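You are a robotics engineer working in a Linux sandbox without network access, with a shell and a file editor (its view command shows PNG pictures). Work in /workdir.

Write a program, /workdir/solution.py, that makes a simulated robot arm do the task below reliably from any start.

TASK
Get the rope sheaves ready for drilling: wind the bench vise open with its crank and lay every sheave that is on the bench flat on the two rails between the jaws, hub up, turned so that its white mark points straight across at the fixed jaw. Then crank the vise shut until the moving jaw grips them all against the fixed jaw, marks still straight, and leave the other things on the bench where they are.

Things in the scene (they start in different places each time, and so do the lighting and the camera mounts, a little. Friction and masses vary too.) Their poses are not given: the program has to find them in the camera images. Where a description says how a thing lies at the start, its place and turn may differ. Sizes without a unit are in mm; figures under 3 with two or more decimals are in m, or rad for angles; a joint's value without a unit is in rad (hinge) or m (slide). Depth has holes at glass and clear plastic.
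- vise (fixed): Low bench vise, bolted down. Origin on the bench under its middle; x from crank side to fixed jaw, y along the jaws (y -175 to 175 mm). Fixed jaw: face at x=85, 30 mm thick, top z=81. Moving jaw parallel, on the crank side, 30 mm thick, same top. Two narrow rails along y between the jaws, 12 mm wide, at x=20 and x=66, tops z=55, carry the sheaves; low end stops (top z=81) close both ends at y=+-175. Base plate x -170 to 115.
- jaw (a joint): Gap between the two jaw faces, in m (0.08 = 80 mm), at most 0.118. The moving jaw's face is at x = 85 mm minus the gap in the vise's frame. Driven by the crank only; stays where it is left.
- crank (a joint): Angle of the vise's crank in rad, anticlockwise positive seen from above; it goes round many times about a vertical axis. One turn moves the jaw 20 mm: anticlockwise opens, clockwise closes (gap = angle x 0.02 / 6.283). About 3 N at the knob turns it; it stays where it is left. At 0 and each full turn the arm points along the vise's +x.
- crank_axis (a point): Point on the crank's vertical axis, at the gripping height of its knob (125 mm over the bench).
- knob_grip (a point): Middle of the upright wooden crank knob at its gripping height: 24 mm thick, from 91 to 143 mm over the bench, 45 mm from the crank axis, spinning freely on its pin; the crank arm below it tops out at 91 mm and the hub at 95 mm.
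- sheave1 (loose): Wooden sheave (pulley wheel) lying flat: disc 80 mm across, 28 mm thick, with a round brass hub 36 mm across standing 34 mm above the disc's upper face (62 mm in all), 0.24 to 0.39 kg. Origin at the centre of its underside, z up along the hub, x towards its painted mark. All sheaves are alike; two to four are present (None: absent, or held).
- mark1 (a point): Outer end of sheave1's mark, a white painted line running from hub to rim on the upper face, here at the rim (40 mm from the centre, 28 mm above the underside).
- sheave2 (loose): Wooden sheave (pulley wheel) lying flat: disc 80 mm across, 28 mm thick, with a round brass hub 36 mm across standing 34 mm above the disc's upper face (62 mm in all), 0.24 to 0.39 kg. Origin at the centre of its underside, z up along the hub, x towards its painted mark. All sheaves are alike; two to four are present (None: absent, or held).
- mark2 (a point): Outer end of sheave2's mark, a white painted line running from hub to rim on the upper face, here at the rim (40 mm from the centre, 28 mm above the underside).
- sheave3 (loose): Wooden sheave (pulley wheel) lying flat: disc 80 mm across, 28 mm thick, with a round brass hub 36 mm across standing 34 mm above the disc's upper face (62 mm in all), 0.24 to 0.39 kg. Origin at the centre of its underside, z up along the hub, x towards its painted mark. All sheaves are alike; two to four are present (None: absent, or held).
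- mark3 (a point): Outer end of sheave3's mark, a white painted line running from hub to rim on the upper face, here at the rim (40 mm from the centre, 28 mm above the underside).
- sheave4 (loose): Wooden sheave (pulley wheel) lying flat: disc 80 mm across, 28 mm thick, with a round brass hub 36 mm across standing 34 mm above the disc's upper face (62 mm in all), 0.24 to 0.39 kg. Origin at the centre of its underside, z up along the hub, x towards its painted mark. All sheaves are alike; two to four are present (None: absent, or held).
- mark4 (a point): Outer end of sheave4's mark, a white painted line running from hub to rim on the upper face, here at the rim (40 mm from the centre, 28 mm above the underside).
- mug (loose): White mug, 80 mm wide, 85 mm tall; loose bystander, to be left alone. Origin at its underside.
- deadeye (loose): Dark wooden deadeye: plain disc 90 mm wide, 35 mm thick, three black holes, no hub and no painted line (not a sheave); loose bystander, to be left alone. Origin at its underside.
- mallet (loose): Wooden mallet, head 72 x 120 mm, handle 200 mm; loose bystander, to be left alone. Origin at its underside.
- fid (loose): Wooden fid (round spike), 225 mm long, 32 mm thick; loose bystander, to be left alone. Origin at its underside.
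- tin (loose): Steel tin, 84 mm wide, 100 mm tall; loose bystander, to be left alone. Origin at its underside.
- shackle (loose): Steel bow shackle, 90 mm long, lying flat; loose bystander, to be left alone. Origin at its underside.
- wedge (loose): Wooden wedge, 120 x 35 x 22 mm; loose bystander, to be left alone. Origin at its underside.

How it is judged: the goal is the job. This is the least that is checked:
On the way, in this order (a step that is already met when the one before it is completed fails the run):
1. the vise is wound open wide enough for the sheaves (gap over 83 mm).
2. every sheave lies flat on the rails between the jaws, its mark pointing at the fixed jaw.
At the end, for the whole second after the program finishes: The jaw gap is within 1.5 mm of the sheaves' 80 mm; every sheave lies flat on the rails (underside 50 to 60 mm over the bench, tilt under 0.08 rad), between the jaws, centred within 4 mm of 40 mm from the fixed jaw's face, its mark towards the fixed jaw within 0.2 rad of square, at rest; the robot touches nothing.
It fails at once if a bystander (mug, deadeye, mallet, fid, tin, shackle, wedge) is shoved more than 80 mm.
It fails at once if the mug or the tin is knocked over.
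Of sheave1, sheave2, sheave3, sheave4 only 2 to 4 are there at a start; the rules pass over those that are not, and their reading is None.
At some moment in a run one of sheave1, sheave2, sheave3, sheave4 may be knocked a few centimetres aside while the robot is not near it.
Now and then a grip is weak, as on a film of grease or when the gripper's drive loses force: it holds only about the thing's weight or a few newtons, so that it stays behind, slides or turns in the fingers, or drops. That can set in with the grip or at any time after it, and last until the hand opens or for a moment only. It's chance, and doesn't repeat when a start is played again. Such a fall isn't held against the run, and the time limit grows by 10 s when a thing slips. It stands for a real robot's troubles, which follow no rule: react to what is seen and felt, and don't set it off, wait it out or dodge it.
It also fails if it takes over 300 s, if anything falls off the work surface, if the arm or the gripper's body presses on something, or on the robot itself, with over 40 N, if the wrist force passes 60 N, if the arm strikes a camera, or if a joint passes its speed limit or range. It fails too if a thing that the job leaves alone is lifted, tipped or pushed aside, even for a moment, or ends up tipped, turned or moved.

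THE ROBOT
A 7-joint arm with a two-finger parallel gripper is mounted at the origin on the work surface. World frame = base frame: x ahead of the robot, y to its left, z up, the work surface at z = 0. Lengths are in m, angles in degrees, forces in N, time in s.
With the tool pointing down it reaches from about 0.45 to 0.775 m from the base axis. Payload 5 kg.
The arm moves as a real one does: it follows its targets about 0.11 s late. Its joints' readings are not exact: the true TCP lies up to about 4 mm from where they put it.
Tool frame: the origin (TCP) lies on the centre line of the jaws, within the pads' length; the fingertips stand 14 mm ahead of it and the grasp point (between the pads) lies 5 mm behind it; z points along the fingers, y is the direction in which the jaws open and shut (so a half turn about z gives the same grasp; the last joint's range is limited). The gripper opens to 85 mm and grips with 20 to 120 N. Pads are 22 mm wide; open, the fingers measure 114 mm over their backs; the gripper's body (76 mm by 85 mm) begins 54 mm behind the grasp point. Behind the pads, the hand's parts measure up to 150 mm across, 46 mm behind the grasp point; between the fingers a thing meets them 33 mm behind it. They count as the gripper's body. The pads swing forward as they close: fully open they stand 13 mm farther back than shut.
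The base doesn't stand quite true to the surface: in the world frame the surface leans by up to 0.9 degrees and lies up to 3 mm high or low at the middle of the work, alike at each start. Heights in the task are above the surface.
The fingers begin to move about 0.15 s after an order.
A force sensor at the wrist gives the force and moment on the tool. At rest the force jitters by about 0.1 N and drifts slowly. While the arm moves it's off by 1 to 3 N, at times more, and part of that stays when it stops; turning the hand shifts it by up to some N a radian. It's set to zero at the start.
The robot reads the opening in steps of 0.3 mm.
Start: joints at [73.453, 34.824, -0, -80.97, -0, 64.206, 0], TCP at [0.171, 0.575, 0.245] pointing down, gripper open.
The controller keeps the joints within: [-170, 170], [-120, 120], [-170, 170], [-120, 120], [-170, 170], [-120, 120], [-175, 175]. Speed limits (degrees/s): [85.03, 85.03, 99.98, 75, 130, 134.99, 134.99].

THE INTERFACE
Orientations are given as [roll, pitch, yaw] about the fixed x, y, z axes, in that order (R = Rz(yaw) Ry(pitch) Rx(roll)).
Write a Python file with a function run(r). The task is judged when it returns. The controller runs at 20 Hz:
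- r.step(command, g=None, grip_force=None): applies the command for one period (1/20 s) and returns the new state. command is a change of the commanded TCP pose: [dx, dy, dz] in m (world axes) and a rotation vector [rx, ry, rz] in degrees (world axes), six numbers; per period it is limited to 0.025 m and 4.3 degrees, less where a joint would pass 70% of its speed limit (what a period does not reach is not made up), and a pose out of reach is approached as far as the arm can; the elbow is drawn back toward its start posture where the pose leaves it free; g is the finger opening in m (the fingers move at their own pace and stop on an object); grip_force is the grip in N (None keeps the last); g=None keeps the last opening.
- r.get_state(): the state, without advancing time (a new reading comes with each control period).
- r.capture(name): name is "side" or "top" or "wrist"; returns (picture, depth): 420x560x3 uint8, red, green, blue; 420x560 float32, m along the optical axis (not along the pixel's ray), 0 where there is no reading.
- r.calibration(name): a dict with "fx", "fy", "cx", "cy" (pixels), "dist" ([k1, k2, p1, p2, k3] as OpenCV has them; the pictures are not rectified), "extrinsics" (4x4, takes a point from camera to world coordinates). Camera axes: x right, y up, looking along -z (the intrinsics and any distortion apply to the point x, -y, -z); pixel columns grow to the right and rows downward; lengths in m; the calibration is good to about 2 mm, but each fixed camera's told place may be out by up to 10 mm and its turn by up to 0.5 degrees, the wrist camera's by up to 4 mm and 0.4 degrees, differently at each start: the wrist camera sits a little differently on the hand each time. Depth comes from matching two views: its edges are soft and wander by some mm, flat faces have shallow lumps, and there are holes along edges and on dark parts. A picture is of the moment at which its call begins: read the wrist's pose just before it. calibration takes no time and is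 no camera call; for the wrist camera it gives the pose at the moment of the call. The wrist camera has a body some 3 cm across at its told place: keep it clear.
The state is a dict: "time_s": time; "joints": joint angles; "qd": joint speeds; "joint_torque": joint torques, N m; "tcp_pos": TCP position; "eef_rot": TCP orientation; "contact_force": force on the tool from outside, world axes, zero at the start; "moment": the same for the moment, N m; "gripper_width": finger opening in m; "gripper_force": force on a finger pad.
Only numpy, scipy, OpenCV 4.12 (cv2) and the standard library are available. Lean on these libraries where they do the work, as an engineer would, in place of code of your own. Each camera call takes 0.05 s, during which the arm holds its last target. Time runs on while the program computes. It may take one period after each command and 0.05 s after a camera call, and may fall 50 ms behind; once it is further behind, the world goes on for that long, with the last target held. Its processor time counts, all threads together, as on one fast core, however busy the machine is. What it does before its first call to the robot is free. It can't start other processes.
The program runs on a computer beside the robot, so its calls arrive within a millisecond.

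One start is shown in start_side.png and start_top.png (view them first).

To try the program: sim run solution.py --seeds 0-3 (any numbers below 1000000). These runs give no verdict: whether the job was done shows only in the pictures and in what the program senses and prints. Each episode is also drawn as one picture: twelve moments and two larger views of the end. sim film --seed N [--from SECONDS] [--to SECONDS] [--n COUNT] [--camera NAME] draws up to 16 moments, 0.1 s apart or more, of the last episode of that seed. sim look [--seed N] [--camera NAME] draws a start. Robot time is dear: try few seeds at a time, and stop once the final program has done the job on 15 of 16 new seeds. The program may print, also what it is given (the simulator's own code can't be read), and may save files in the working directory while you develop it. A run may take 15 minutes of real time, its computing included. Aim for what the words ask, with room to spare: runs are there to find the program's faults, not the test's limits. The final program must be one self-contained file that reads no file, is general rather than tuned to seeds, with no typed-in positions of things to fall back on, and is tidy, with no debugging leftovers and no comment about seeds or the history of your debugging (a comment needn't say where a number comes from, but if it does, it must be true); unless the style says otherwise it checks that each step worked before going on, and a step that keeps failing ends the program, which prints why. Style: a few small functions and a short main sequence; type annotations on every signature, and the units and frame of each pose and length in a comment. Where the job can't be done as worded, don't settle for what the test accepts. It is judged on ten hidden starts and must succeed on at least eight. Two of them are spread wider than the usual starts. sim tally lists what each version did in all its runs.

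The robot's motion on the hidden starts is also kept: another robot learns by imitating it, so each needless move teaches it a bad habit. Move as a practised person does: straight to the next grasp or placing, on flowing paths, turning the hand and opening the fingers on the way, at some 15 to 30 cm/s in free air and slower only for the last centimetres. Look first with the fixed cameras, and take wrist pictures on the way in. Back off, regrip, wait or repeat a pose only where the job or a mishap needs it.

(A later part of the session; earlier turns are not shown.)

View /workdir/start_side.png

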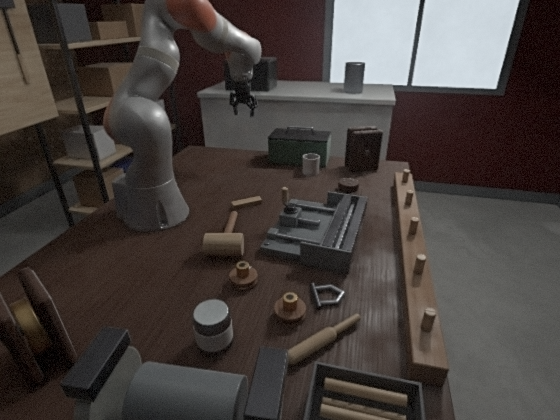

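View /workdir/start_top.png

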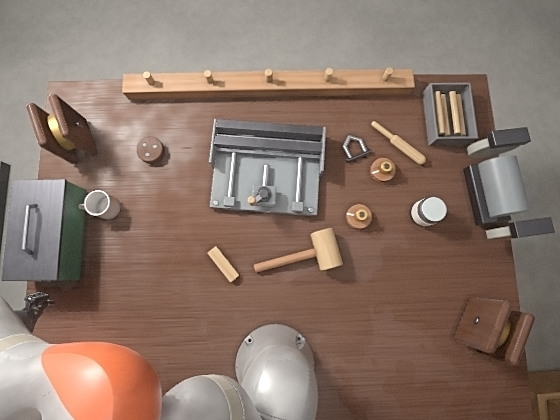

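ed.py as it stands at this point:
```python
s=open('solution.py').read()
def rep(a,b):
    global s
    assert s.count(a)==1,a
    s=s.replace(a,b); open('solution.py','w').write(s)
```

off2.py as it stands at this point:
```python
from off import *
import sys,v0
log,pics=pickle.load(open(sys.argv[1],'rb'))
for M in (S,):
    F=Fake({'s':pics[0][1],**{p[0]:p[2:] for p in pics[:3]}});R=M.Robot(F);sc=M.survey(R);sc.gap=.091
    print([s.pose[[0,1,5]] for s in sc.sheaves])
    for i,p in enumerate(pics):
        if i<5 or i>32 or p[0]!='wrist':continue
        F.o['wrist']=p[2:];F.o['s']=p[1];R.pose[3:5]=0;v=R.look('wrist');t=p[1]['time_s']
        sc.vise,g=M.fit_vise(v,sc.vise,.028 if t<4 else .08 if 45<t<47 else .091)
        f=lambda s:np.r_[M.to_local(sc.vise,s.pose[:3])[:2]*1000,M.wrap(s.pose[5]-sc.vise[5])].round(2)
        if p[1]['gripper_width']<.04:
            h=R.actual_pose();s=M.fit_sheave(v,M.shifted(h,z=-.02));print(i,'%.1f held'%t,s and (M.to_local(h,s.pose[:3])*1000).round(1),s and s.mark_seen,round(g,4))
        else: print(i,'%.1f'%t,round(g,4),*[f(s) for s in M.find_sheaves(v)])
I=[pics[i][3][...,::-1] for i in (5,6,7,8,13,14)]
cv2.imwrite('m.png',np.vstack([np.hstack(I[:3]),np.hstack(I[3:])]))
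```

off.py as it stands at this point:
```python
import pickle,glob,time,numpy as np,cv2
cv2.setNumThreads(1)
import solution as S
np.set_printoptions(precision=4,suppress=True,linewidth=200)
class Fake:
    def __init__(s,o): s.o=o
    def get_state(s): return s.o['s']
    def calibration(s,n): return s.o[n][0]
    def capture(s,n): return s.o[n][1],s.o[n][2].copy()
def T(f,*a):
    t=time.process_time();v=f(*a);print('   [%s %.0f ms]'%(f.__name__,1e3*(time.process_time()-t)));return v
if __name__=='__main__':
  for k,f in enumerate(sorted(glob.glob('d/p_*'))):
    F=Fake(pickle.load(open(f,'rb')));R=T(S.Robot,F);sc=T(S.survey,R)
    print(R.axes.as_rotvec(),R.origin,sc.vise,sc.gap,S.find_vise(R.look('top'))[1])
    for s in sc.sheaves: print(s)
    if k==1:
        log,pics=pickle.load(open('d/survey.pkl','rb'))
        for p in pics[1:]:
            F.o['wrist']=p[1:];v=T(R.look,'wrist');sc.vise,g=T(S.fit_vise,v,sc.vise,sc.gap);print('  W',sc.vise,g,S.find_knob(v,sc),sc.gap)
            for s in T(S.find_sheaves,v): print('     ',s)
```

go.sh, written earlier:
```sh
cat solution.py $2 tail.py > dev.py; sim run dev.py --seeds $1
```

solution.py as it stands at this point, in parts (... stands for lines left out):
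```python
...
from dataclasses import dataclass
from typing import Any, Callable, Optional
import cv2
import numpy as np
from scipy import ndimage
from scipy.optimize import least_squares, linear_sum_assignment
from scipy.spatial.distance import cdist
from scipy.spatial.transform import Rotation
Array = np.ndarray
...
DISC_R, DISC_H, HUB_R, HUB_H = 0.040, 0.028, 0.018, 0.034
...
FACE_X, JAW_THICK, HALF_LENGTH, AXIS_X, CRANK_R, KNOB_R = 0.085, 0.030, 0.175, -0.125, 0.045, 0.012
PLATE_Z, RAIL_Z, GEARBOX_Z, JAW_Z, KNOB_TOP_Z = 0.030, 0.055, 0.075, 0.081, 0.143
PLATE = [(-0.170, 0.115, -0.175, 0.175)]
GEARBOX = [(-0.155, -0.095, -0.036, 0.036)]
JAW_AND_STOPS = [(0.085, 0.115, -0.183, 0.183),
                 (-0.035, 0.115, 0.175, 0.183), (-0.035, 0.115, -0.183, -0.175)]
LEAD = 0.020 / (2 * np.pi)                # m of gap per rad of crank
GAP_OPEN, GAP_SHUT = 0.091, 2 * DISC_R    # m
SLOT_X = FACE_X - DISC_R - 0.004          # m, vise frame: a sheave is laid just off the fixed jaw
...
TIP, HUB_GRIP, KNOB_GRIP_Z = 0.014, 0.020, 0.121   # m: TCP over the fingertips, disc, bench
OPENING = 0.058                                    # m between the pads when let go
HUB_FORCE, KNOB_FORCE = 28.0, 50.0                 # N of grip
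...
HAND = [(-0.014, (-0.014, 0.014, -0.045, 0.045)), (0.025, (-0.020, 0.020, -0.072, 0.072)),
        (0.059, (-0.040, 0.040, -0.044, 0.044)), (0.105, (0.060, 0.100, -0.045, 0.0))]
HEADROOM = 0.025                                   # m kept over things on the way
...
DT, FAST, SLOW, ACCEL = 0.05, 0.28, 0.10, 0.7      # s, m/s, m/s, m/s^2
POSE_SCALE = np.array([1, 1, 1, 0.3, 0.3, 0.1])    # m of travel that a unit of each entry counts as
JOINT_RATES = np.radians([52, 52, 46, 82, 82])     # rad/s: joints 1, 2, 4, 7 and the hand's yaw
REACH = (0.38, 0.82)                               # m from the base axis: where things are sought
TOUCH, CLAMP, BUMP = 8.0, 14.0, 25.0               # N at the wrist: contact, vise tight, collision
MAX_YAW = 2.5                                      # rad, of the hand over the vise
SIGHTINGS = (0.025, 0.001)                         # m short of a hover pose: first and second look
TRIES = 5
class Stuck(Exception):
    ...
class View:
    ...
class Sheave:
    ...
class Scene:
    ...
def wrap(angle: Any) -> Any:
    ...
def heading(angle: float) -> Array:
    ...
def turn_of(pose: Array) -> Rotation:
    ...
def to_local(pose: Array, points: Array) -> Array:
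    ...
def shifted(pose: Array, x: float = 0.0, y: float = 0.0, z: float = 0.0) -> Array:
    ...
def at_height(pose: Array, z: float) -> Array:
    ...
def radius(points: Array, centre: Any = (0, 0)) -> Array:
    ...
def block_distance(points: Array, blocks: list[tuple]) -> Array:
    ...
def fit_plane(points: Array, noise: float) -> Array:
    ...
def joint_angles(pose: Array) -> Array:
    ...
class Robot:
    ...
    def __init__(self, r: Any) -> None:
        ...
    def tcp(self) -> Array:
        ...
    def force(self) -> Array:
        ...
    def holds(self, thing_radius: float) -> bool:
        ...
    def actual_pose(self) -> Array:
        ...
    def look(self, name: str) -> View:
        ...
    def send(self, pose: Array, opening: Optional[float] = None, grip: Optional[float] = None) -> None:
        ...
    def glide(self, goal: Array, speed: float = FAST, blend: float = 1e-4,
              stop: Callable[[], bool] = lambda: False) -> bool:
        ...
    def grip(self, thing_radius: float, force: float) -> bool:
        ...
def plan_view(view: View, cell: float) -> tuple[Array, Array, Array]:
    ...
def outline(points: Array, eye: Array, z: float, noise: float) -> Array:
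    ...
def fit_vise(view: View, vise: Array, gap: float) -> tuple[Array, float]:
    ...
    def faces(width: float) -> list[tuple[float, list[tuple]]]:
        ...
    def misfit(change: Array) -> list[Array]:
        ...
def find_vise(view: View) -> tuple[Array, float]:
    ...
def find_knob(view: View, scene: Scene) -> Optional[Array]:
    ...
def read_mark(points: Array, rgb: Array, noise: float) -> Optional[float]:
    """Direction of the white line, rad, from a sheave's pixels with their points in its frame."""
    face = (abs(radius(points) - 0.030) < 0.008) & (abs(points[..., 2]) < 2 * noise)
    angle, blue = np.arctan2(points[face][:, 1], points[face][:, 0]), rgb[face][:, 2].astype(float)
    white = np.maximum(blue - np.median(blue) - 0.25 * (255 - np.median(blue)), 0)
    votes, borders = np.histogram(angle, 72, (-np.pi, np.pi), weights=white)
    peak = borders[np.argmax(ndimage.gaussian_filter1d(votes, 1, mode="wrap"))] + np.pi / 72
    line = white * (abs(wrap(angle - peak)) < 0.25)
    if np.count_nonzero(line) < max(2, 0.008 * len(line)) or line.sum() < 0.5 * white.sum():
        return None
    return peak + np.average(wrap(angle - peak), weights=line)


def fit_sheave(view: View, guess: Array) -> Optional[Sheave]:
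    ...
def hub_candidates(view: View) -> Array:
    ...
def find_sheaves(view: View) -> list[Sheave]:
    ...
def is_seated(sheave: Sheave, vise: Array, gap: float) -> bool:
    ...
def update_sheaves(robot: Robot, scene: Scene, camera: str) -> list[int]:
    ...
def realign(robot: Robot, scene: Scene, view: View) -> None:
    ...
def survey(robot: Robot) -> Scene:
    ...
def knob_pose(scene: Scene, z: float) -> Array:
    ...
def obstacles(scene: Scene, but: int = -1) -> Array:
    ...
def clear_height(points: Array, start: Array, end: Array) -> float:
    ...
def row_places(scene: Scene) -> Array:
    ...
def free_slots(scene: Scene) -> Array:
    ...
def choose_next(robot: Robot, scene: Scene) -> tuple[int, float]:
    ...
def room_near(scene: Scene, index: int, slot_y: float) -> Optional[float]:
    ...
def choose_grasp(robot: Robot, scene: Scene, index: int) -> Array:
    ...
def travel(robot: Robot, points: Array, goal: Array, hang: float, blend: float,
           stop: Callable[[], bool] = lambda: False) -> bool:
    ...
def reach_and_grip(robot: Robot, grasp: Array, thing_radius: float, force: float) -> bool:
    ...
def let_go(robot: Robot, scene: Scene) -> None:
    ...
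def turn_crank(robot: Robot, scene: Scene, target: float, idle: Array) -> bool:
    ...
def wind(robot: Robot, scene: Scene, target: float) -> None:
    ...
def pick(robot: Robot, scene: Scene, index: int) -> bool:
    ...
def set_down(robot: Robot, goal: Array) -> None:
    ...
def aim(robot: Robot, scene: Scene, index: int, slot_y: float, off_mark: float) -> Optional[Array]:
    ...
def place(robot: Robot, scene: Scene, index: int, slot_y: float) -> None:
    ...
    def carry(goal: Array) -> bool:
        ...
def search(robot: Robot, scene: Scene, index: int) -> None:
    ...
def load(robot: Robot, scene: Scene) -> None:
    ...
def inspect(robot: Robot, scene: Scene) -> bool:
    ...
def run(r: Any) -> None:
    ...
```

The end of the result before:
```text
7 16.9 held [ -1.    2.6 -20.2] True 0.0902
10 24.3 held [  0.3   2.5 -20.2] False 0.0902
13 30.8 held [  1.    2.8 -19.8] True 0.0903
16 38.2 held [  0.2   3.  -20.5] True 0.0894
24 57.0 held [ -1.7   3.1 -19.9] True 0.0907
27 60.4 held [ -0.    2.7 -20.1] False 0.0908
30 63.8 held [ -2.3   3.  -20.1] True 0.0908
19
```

```bash
cd /workdir; python3 - <<'E'
import pickle,cv2,numpy as np
log,pics=pickle.load(open('d/r1.pkl','rb'))
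I=[cv2.resize(pics[i][3][150:350,130:330,::-1],None,fx=2,fy=2) for i in (10,27,13)]+[cv2.resize(pics[3][3][180:260,140:220,::-1],None,fx=5,fy=5)]
I=np.hstack(I);R=np.clip(I[...,0]/(I[...,2]+1.)*255,0,255).astype('u1')
cv2.imwrite('m.png',np.vstack([I,np.dstack([R]*3)]))
E
```

View /workdir/m.png

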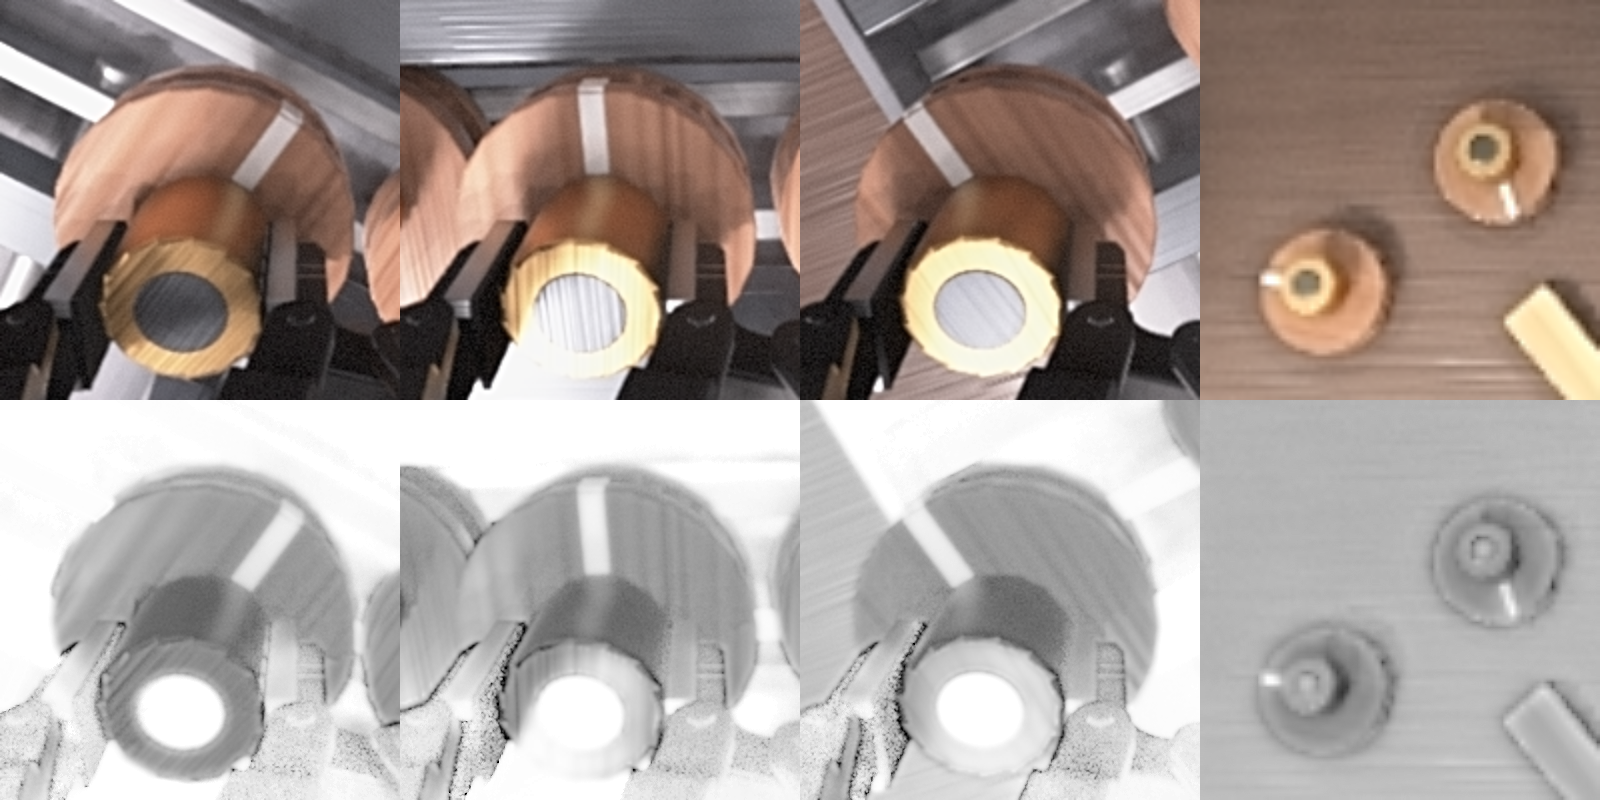

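```bash
cd /workdir; python3 - <<'E'
from ed import rep
rep("""    face = (abs(radius(points) - 0.030) < 0.008) & (abs(points[..., 2]) < 2 * noise)
    angle, blue = np.arctan2(points[face][:, 1], points[face][:, 0]), rgb[face][:, 2].astype(float)
    white = np.maximum(blue - np.median(blue) - 0.25 * (255 - np.median(blue)), 0)
""","""    face = (abs(radius(points) - 0.030) < 0.007) & (abs(points[..., 2]) < 1.3 * noise)
    angle, (red, _, blue) = np.arctan2(points[face][:, 1], points[face][:, 0]), rgb[face].T + 1.0
    paleness = np.minimum(blue / red, 1)   # unlike brightness, the same in light and shadow
    white = np.maximum(paleness - 0.6 * np.median(paleness) - 0.38, 0) * (blue > np.median(blue))
""")
E
python3 off2.py d/r1.pkl | head -24; python3 off.py | grep '^Sheave' | cut -c20-110; sh go.sh 2-4
```

```text
[array([0.3928, 0.3636, 1.2846]), array([ 0.4311, -0.4457,  1.9716]), array([ 0.4803,  0.2544, -2.7956]), array([ 0.5079, -0.2945,  2.6685])]
5 2.9 0.028
6 12.7 0.0897 [-157.87 -248.18    2.52]
7 16.9 held [ -1.    2.6 -20.2] True 0.0902
8 18.2 0.0904 [ 40.98 -39.75  -0.  ]
9 19.9 0.0908 [-198.86  420.64    1.72] [-126.24  301.     -2.92]
10 24.3 held [  0.3   2.5 -20.2] True 0.0902
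11 25.6 0.0908 [39.83 45.86  0.01]
12 27.2 0.091 [-196.69  421.83    1.25]
13 30.8 held [  1.    2.8 -19.8] True 0.0903
14 32.1 0.0904 [ 40.67 129.49  -0.  ] [39.96 45.16  0.02] [ 41.   -39.48   0.  ]
15 34.4 0.091 [-257.15 -387.19    1.88]
16 38.2 held [  0.2   3.  -20.5] True 0.0894
17 39.6 0.0906 [  41.71 -126.43   -0.02]
18 40.9 0.0905
19 45.8 0.0791 [ 45.51 129.69  -0.02] [45.3  45.18  0.01] [ 45.51 -39.79   0.  ] [  45.43 -125.68   -0.04]
20 46.2 0.0795 [ 45.56 128.97   0.  ] [45.15 44.88  0.02] [ 45.19 -39.31  -0.01] [  44.66 -126.17   -0.03]
21 48.9 0.085
22 51.5 0.0868
23 55.4 0.09 [ 45.62 129.88  -0.03] [ 45.48 -39.29  -0.01] [45.49 45.22  0.01] [  45.58 -125.75   -0.04]
24 57.0 held [ -1.7   3.1 -19.9] True 0.0907
25 58.4 0.0909 [44.6  45.18  0.01] [ 38.8  -40.73  -0.01] [  45.2  -126.22   -0.02]
26 58.8 0.0904 [ 44.9 129.3   0. ] [45.43 45.21  0.01] [ 39.21 -40.63  -0.01] [  45.54 -126.38   -0.02]
27 60.4 held [ -0.    2.7 -20.1] True 0.0908
 0.3657,  0.3788,  0.0296,  0.    , -0.    , -0.0694]), mark_seen=True, seated=False)
 0.5509, -0.2429,  0.0286,  0.    , -0.    ,  2.4074]), mark_seen=True, seated=False)
 0.6114,  0.3124,  0.0308, -0.    ,  0.    ,  1.3554]), mark_seen=True, seated=False)
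 0.3928,  0.3636,  0.0255, -0.    ,  0.    ,  1.2846]), mark_seen=True, seated=False)
 0.4311, -0.4457,  0.0243, -0.    ,  0.    ,  1.9716]), mark_seen=True, seated=False)
 0.4803,  0.2544,  0.0282,  0.    , -0.    , -2.7955]), mark_seen=True, seated=False)
 0.5079, -0.2945,  0.0253, -0.    ,  0.    ,  2.6685]), mark_seen=True, seated=False)
 0.5756, -0.2995,  0.0303,  0.    ,  0.    , -2.5346]), mark_seen=True, seated=False)
 0.5806,  0.4077,  0.0305,  0.    , -0.    , -0.3995]), mark_seen=True, seated=False)
 0.3408, -0.3339,  0.0258,  0.    ,  0.    ,  1.7951]), mark_seen=True, seated=False)
 0.4203,  0.3847,  0.0271,  0.    , -0.    , -2.256 ]), mark_seen=True, seated=False)
 0.4695, -0.3864,  0.0256, -0.    ,  0.    ,  2.6901]), mark_seen=True, seated=False)
 0.359 , -0.4562,  0.0254,  0.    , -0.    ,  0.6013]), mark_seen=True, seated=False)
 0.3812,  0.2877,  0.0221, -0.    ,  0.    , -0.619 ]), mark_seen=True, seated=False)
 0.5266, -0.2468,  0.0253, -0.    , -0.    , -2.0419]), mark_seen=True, seated=False)
0.3786, 0.2812, 0.0276, 0.    , 0.    , 0.3581]), mark_seen=True, seated=False)
 0.4362, -0.2855,  0.0266, -0.    , -0.    ,  3.0038]), mark_seen=True, seated=False)
 0.4479, -0.4364,  0.0254,  0.    , -0.    , -2.1398]), mark_seen=True, seated=False)
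 0.5584,  0.2178,  0.0277, -0.    ,  0.    , -1.3855]), mark_seen=True, seated=False)
seed 2: ran (31.65 s, 0.2 s of it while the program computed)
  peaks (forces smoothed over 0.04 s; joint_speed as a share of its limit): {'wrist_N': 17.58, 'joint_speed': 0.61}
  printed:
    0.20-0.37 survey (array([ 0.5935,  0.0513,  0.0021,  0.    ,  0.    , -0.0682]), np.float64(0.0338), ['[ 0.5733 -0.296   0.0316  0.      0.     -2.4258]M-', '[ 0.5775  0.421   0.0312 -0.      0.     -0.7479]M-'])
    2.82-4.02 reach_and_grip (True, array([ 0.4456,  0.014 ,  0.1169,  0.    ,  0.    , -0.0728]))
    4.02-9.87 turn_crank (True, np.float64(0.0908))
    9.92-9.97 update_sheaves ('top', [0, 1])
    12.17-12.22 update_sheaves ('wrist', [(0, '[ 0.5631 -0.3007  0.0232 -0.      0.     -2.4693]M-')])
    12.22-13.72 reach_and_grip (True, array([ 0.5631, -0.3007,  0.0432, -0.    ,  0.    , -1.7995]))
    13.72-16.82 place (None, array([ 0.5835,  0.0443, -0.0058,  0.    ,  0.    , -0.0794]))
    16.87-16.92 update_sheaves ('top', [1])
    17.42-17.47 update_sheaves ('wrist', [(0, '[ 0.6205 -0.0135  0.0778 -0.      0.     -0.0963]MS')])
    19.12-19.17 update_sheaves ('wrist', [(1, '[ 0.5668  0.4063  0.0237 -0.     -0.     -0.4939]M-')])
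    19.17-20.57 reach_and_grip (True, array([ 0.5668,  0.4063,  0.0437, -0.    , -0.    , -0.0762]))
    20.57-23.22 place (None, array([ 0.5836,  0.044 , -0.0048,  0.    ,  0.    , -0.0794]))
    23.27-23.32 update_sheaves ('top', [0])
    23.82-23.87 update_sheaves ('wrist', [(0, '[ 0.6199 -0.0134  0.0787 -0.     -0.     -0.0981]MS'), (1, '[ 0.629   0.0955  0.0781 -0.      0.     -0.0856]MS')])
    24.97-26.12 reach_and_grip (True, array([ 0.42  ,  0.0435,  0.116 ,  0.    ,  0.    , -0.0792]))
    26.12-28.92 turn_crank (np.True_, np.float64(0.0794))
    28.97-29.02 update_sheaves ('top', [])
    30.22-30.27 update_sheaves ('wrist', [(0, '[ 0.6234 -0.0133  0.0781 -0.      0.     -0.0914]MS'), (1, '[ 0.6322  0.095   0.0776 -0.      0.     -0.0695]MS')])
    29.67-30.27 inspect (True, [array([ 0.0448, -0.0548,  0.0831, -0.0122]), array([0.0451, 0.0539, 0.0826, 0.0097])])
    done: 2 sheaves clamped, gap 79.8 mm
    d/r_18013886.pkl
seed 3: ran (36.02 s, 0.17 s of it while the program computed)
  peaks (forces smoothed over 0.04 s; joint_speed as a share of its limit): {'wrist_N': 59.63, 'joint_speed': 0.66}
  printed:
    0.15-0.33 survey (array([ 0.5634,  0.0227, -0.001 ,  0.    ,  0.    ,  0.0219]), np.float64(0.0243), ['[ 0.4456 -0.2351  0.0286 -0.     -0.     -0.06  ]M-', '[0.4557 0.3316 0.0234 0.     0.     2.5361]M-'])
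    2.62-3.77 reach_and_grip (True, array([0.4546, 0.068 , 0.1256, 0.    , 0.    , 0.0114]))
    3.77-4.62 turn_crank (False, np.float64(0.0288))
    4.67-4.72 update_sheaves ('top', [0, 1])
    cranking broke off at a gap of 30.0 mm
    5.42-6.78 reach_and_grip (True, array([0.395 , 0.0238, 0.1255, 0.    , 0.    , 0.0207]))
    6.78-13.03 turn_crank (True, np.float64(0.0909))
    13.07-13.12 update_sheaves ('top', [0, 1])
    14.72-14.78 update_sheaves ('wrist', [(0, '[ 0.4489 -0.2266  0.0338 -0.     -0.     -0.1955]M-')])
    14.78-16.27 reach_and_grip (True, array([ 0.4489, -0.2266,  0.0538, -0.    , -0.    , -0.0311]))
    16.27-18.38 place (None, array([0.5615, 0.0266, 0.0062, 0.    , 0.    , 0.0182]))
    18.43-18.48 update_sheaves ('top', [1])
    18.98-19.02 update_sheaves ('wrist', [(0, '[ 0.6069 -0.0275  0.1015  0.0049 -0.372  -0.0193]M-')])
    19.23-19.27 update_sheaves ('wrist', [(0, '[ 0.6066 -0.0273  0.1014  0.0014 -0.3688 -0.0249]M-')])
    19.27-20.77 reach_and_grip (True, array([ 0.5994, -0.0273,  0.12  ,  0.0014, -0.3688,  0.129 ]))
    20.77-21.98 place (None, array([0.5616, 0.0266, 0.0064, 0.    , 0.    , 0.0193]))
    22.02-22.07 update_sheaves ('top', [1])
    22.57-22.62 update_sheaves ('wrist', [(0, '[ 0.6028 -0.0276  0.0892 -0.     -0.     -0.0223]MS')])
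    24.27-24.32 update_sheaves ('wrist', [(1, '[ 0.4579  0.3354  0.0318 -0.     -0.      2.6409]M-')])
    24.32-25.73 reach_and_grip (True, array([ 0.4579,  0.3354,  0.0518, -0.    , -0.    ,  1.9412]))
    25.73-28.68 place (None, array([0.5618, 0.025 , 0.0062, 0.    , 0.    , 0.0167]))
    28.73-28.77 update_sheaves ('top', [0])
    29.27-29.32 update_sheaves ('wrist', [(0, '[ 0.6029 -0.0288  0.0893 -0.     -0.     -0.01  ]MS'), (1, '[ 0.6106  0.0816  0.1023  0.0079 -0.4252  0.1475]M-')])
    29.48-29.52 update_sheaves ('wrist', [(0, '[ 0.6028 -0.0289  0.0892 -0.     -0.     -0.0042]MS'), (1, '[ 0.6109  0.0814  0.1024  0.0147 -0.4218  0.1518]M-')])
    29.52-31.07 reach_and_grip (True, array([ 0.6027,  0.0812,  0.1207,  0.0147, -0.4218, -0.477 ]))
    31.07-32.38 place (None, array([0.5617, 0.025 , 0.0062, 0.    , 0.    , 0.0181]))
    32.42-32.48 update_sheaves ('top', [0])
    32.98-33.02 update_sheaves ('wrist', [(0, '[ 0.6028 -0.0288  0.0892 -0.     -0.     -0.0112]MS')])
    33.77-33.83 update_sheaves ('wrist', [(0, '[ 0.6023 -0.0287  0.0892  0.     -0.      0.0008]MS')])
    33.83-33.88 update_sheaves ('top', [])
    34.52-34.58 update_sheaves ('wrist', [(0, '[ 0.6032 -0.0283  0.0892 -0.     -0.     -0.0058]MS')])
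    34.58-34.62 update_sheaves ('top', [0])
    stopped: a sheave is out of sight or no longer lies hub up
    d/r_18019500.pkl
seed 4: ran (16.34 s, 0.09 s of it while the program computed)
  peaks (forces smoothed over 0.04 s; joint_speed as a share of its limit): {'wrist_N': 35.03, 'joint_speed': 0.52}
  printed:
    0.15-0.34 survey (array([ 0.6067, -0.1036, -0.0042,  0.    ,  0.    , -0.1031]), np.float64(0.0339), ['[ 0.3389 -0.3344  0.0259 -0.      0.      1.7278]M-', '[ 0.4192  0.3825  0.0275 -0.      0.     -2.2789]M-', '[ 0.4685 -0.3833  0.0269 -0.      0.      2.7584]M-'])
    3.29-4.64 reach_and_grip (False, array([ 0.4775, -0.1331,  0.1211,  0.    ,  0.    , -0.0973]))
    4.69-4.74 update_sheaves ('top', [0, 1, 2])
    cranking broke off at a gap of 33.5 mm
    5.59-6.94 reach_and_grip (True, array([ 0.4667, -0.1291,  0.121 ,  0.    ,  0.    , -0.0948]))
    6.94-7.39 turn_crank (False, np.float64(0.0353))
    7.44-7.49 update_sheaves ('top', [0, 1, 2])
    cranking broke off at a gap of 34.8 mm
    8.29-9.79 reach_and_grip (False, array([ 0.4836, -0.1369,  0.1208,  0.    ,  0.    , -0.0956]))
    9.84-9.89 update_sheaves ('top', [0, 1, 2])
    cranking broke off at a gap of 34.1 mm
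    10.74-12.09 reach_and_grip (False, array([ 0.4729, -0.1331,  0.1208,  0.    ,  0.    , -0.0958]))
    12.14-12.19 update_sheaves ('top', [0, 1, 2])
    cranking broke off at a gap of 33.6 mm
    12.94-14.29 reach_and_grip (False, array([ 0.468 , -0.1299,  0.1206,  0.    ,  0.    , -0.0952]))
    14.34-14.39 update_sheaves ('top', [0, 1, 2])
    cranking broke off at a gap of 33.2 mm
    stopped: the vise will not wind to 91 mm
    d/r_17990727.pkl
seed 2 drawn, picture: /workdir/pics/film_11_2.png
seed 3 drawn, picture: /workdir/pics/film_11_3.png
seed 4 drawn, picture: /workdir/pics/film_11_4.png
3 run
```

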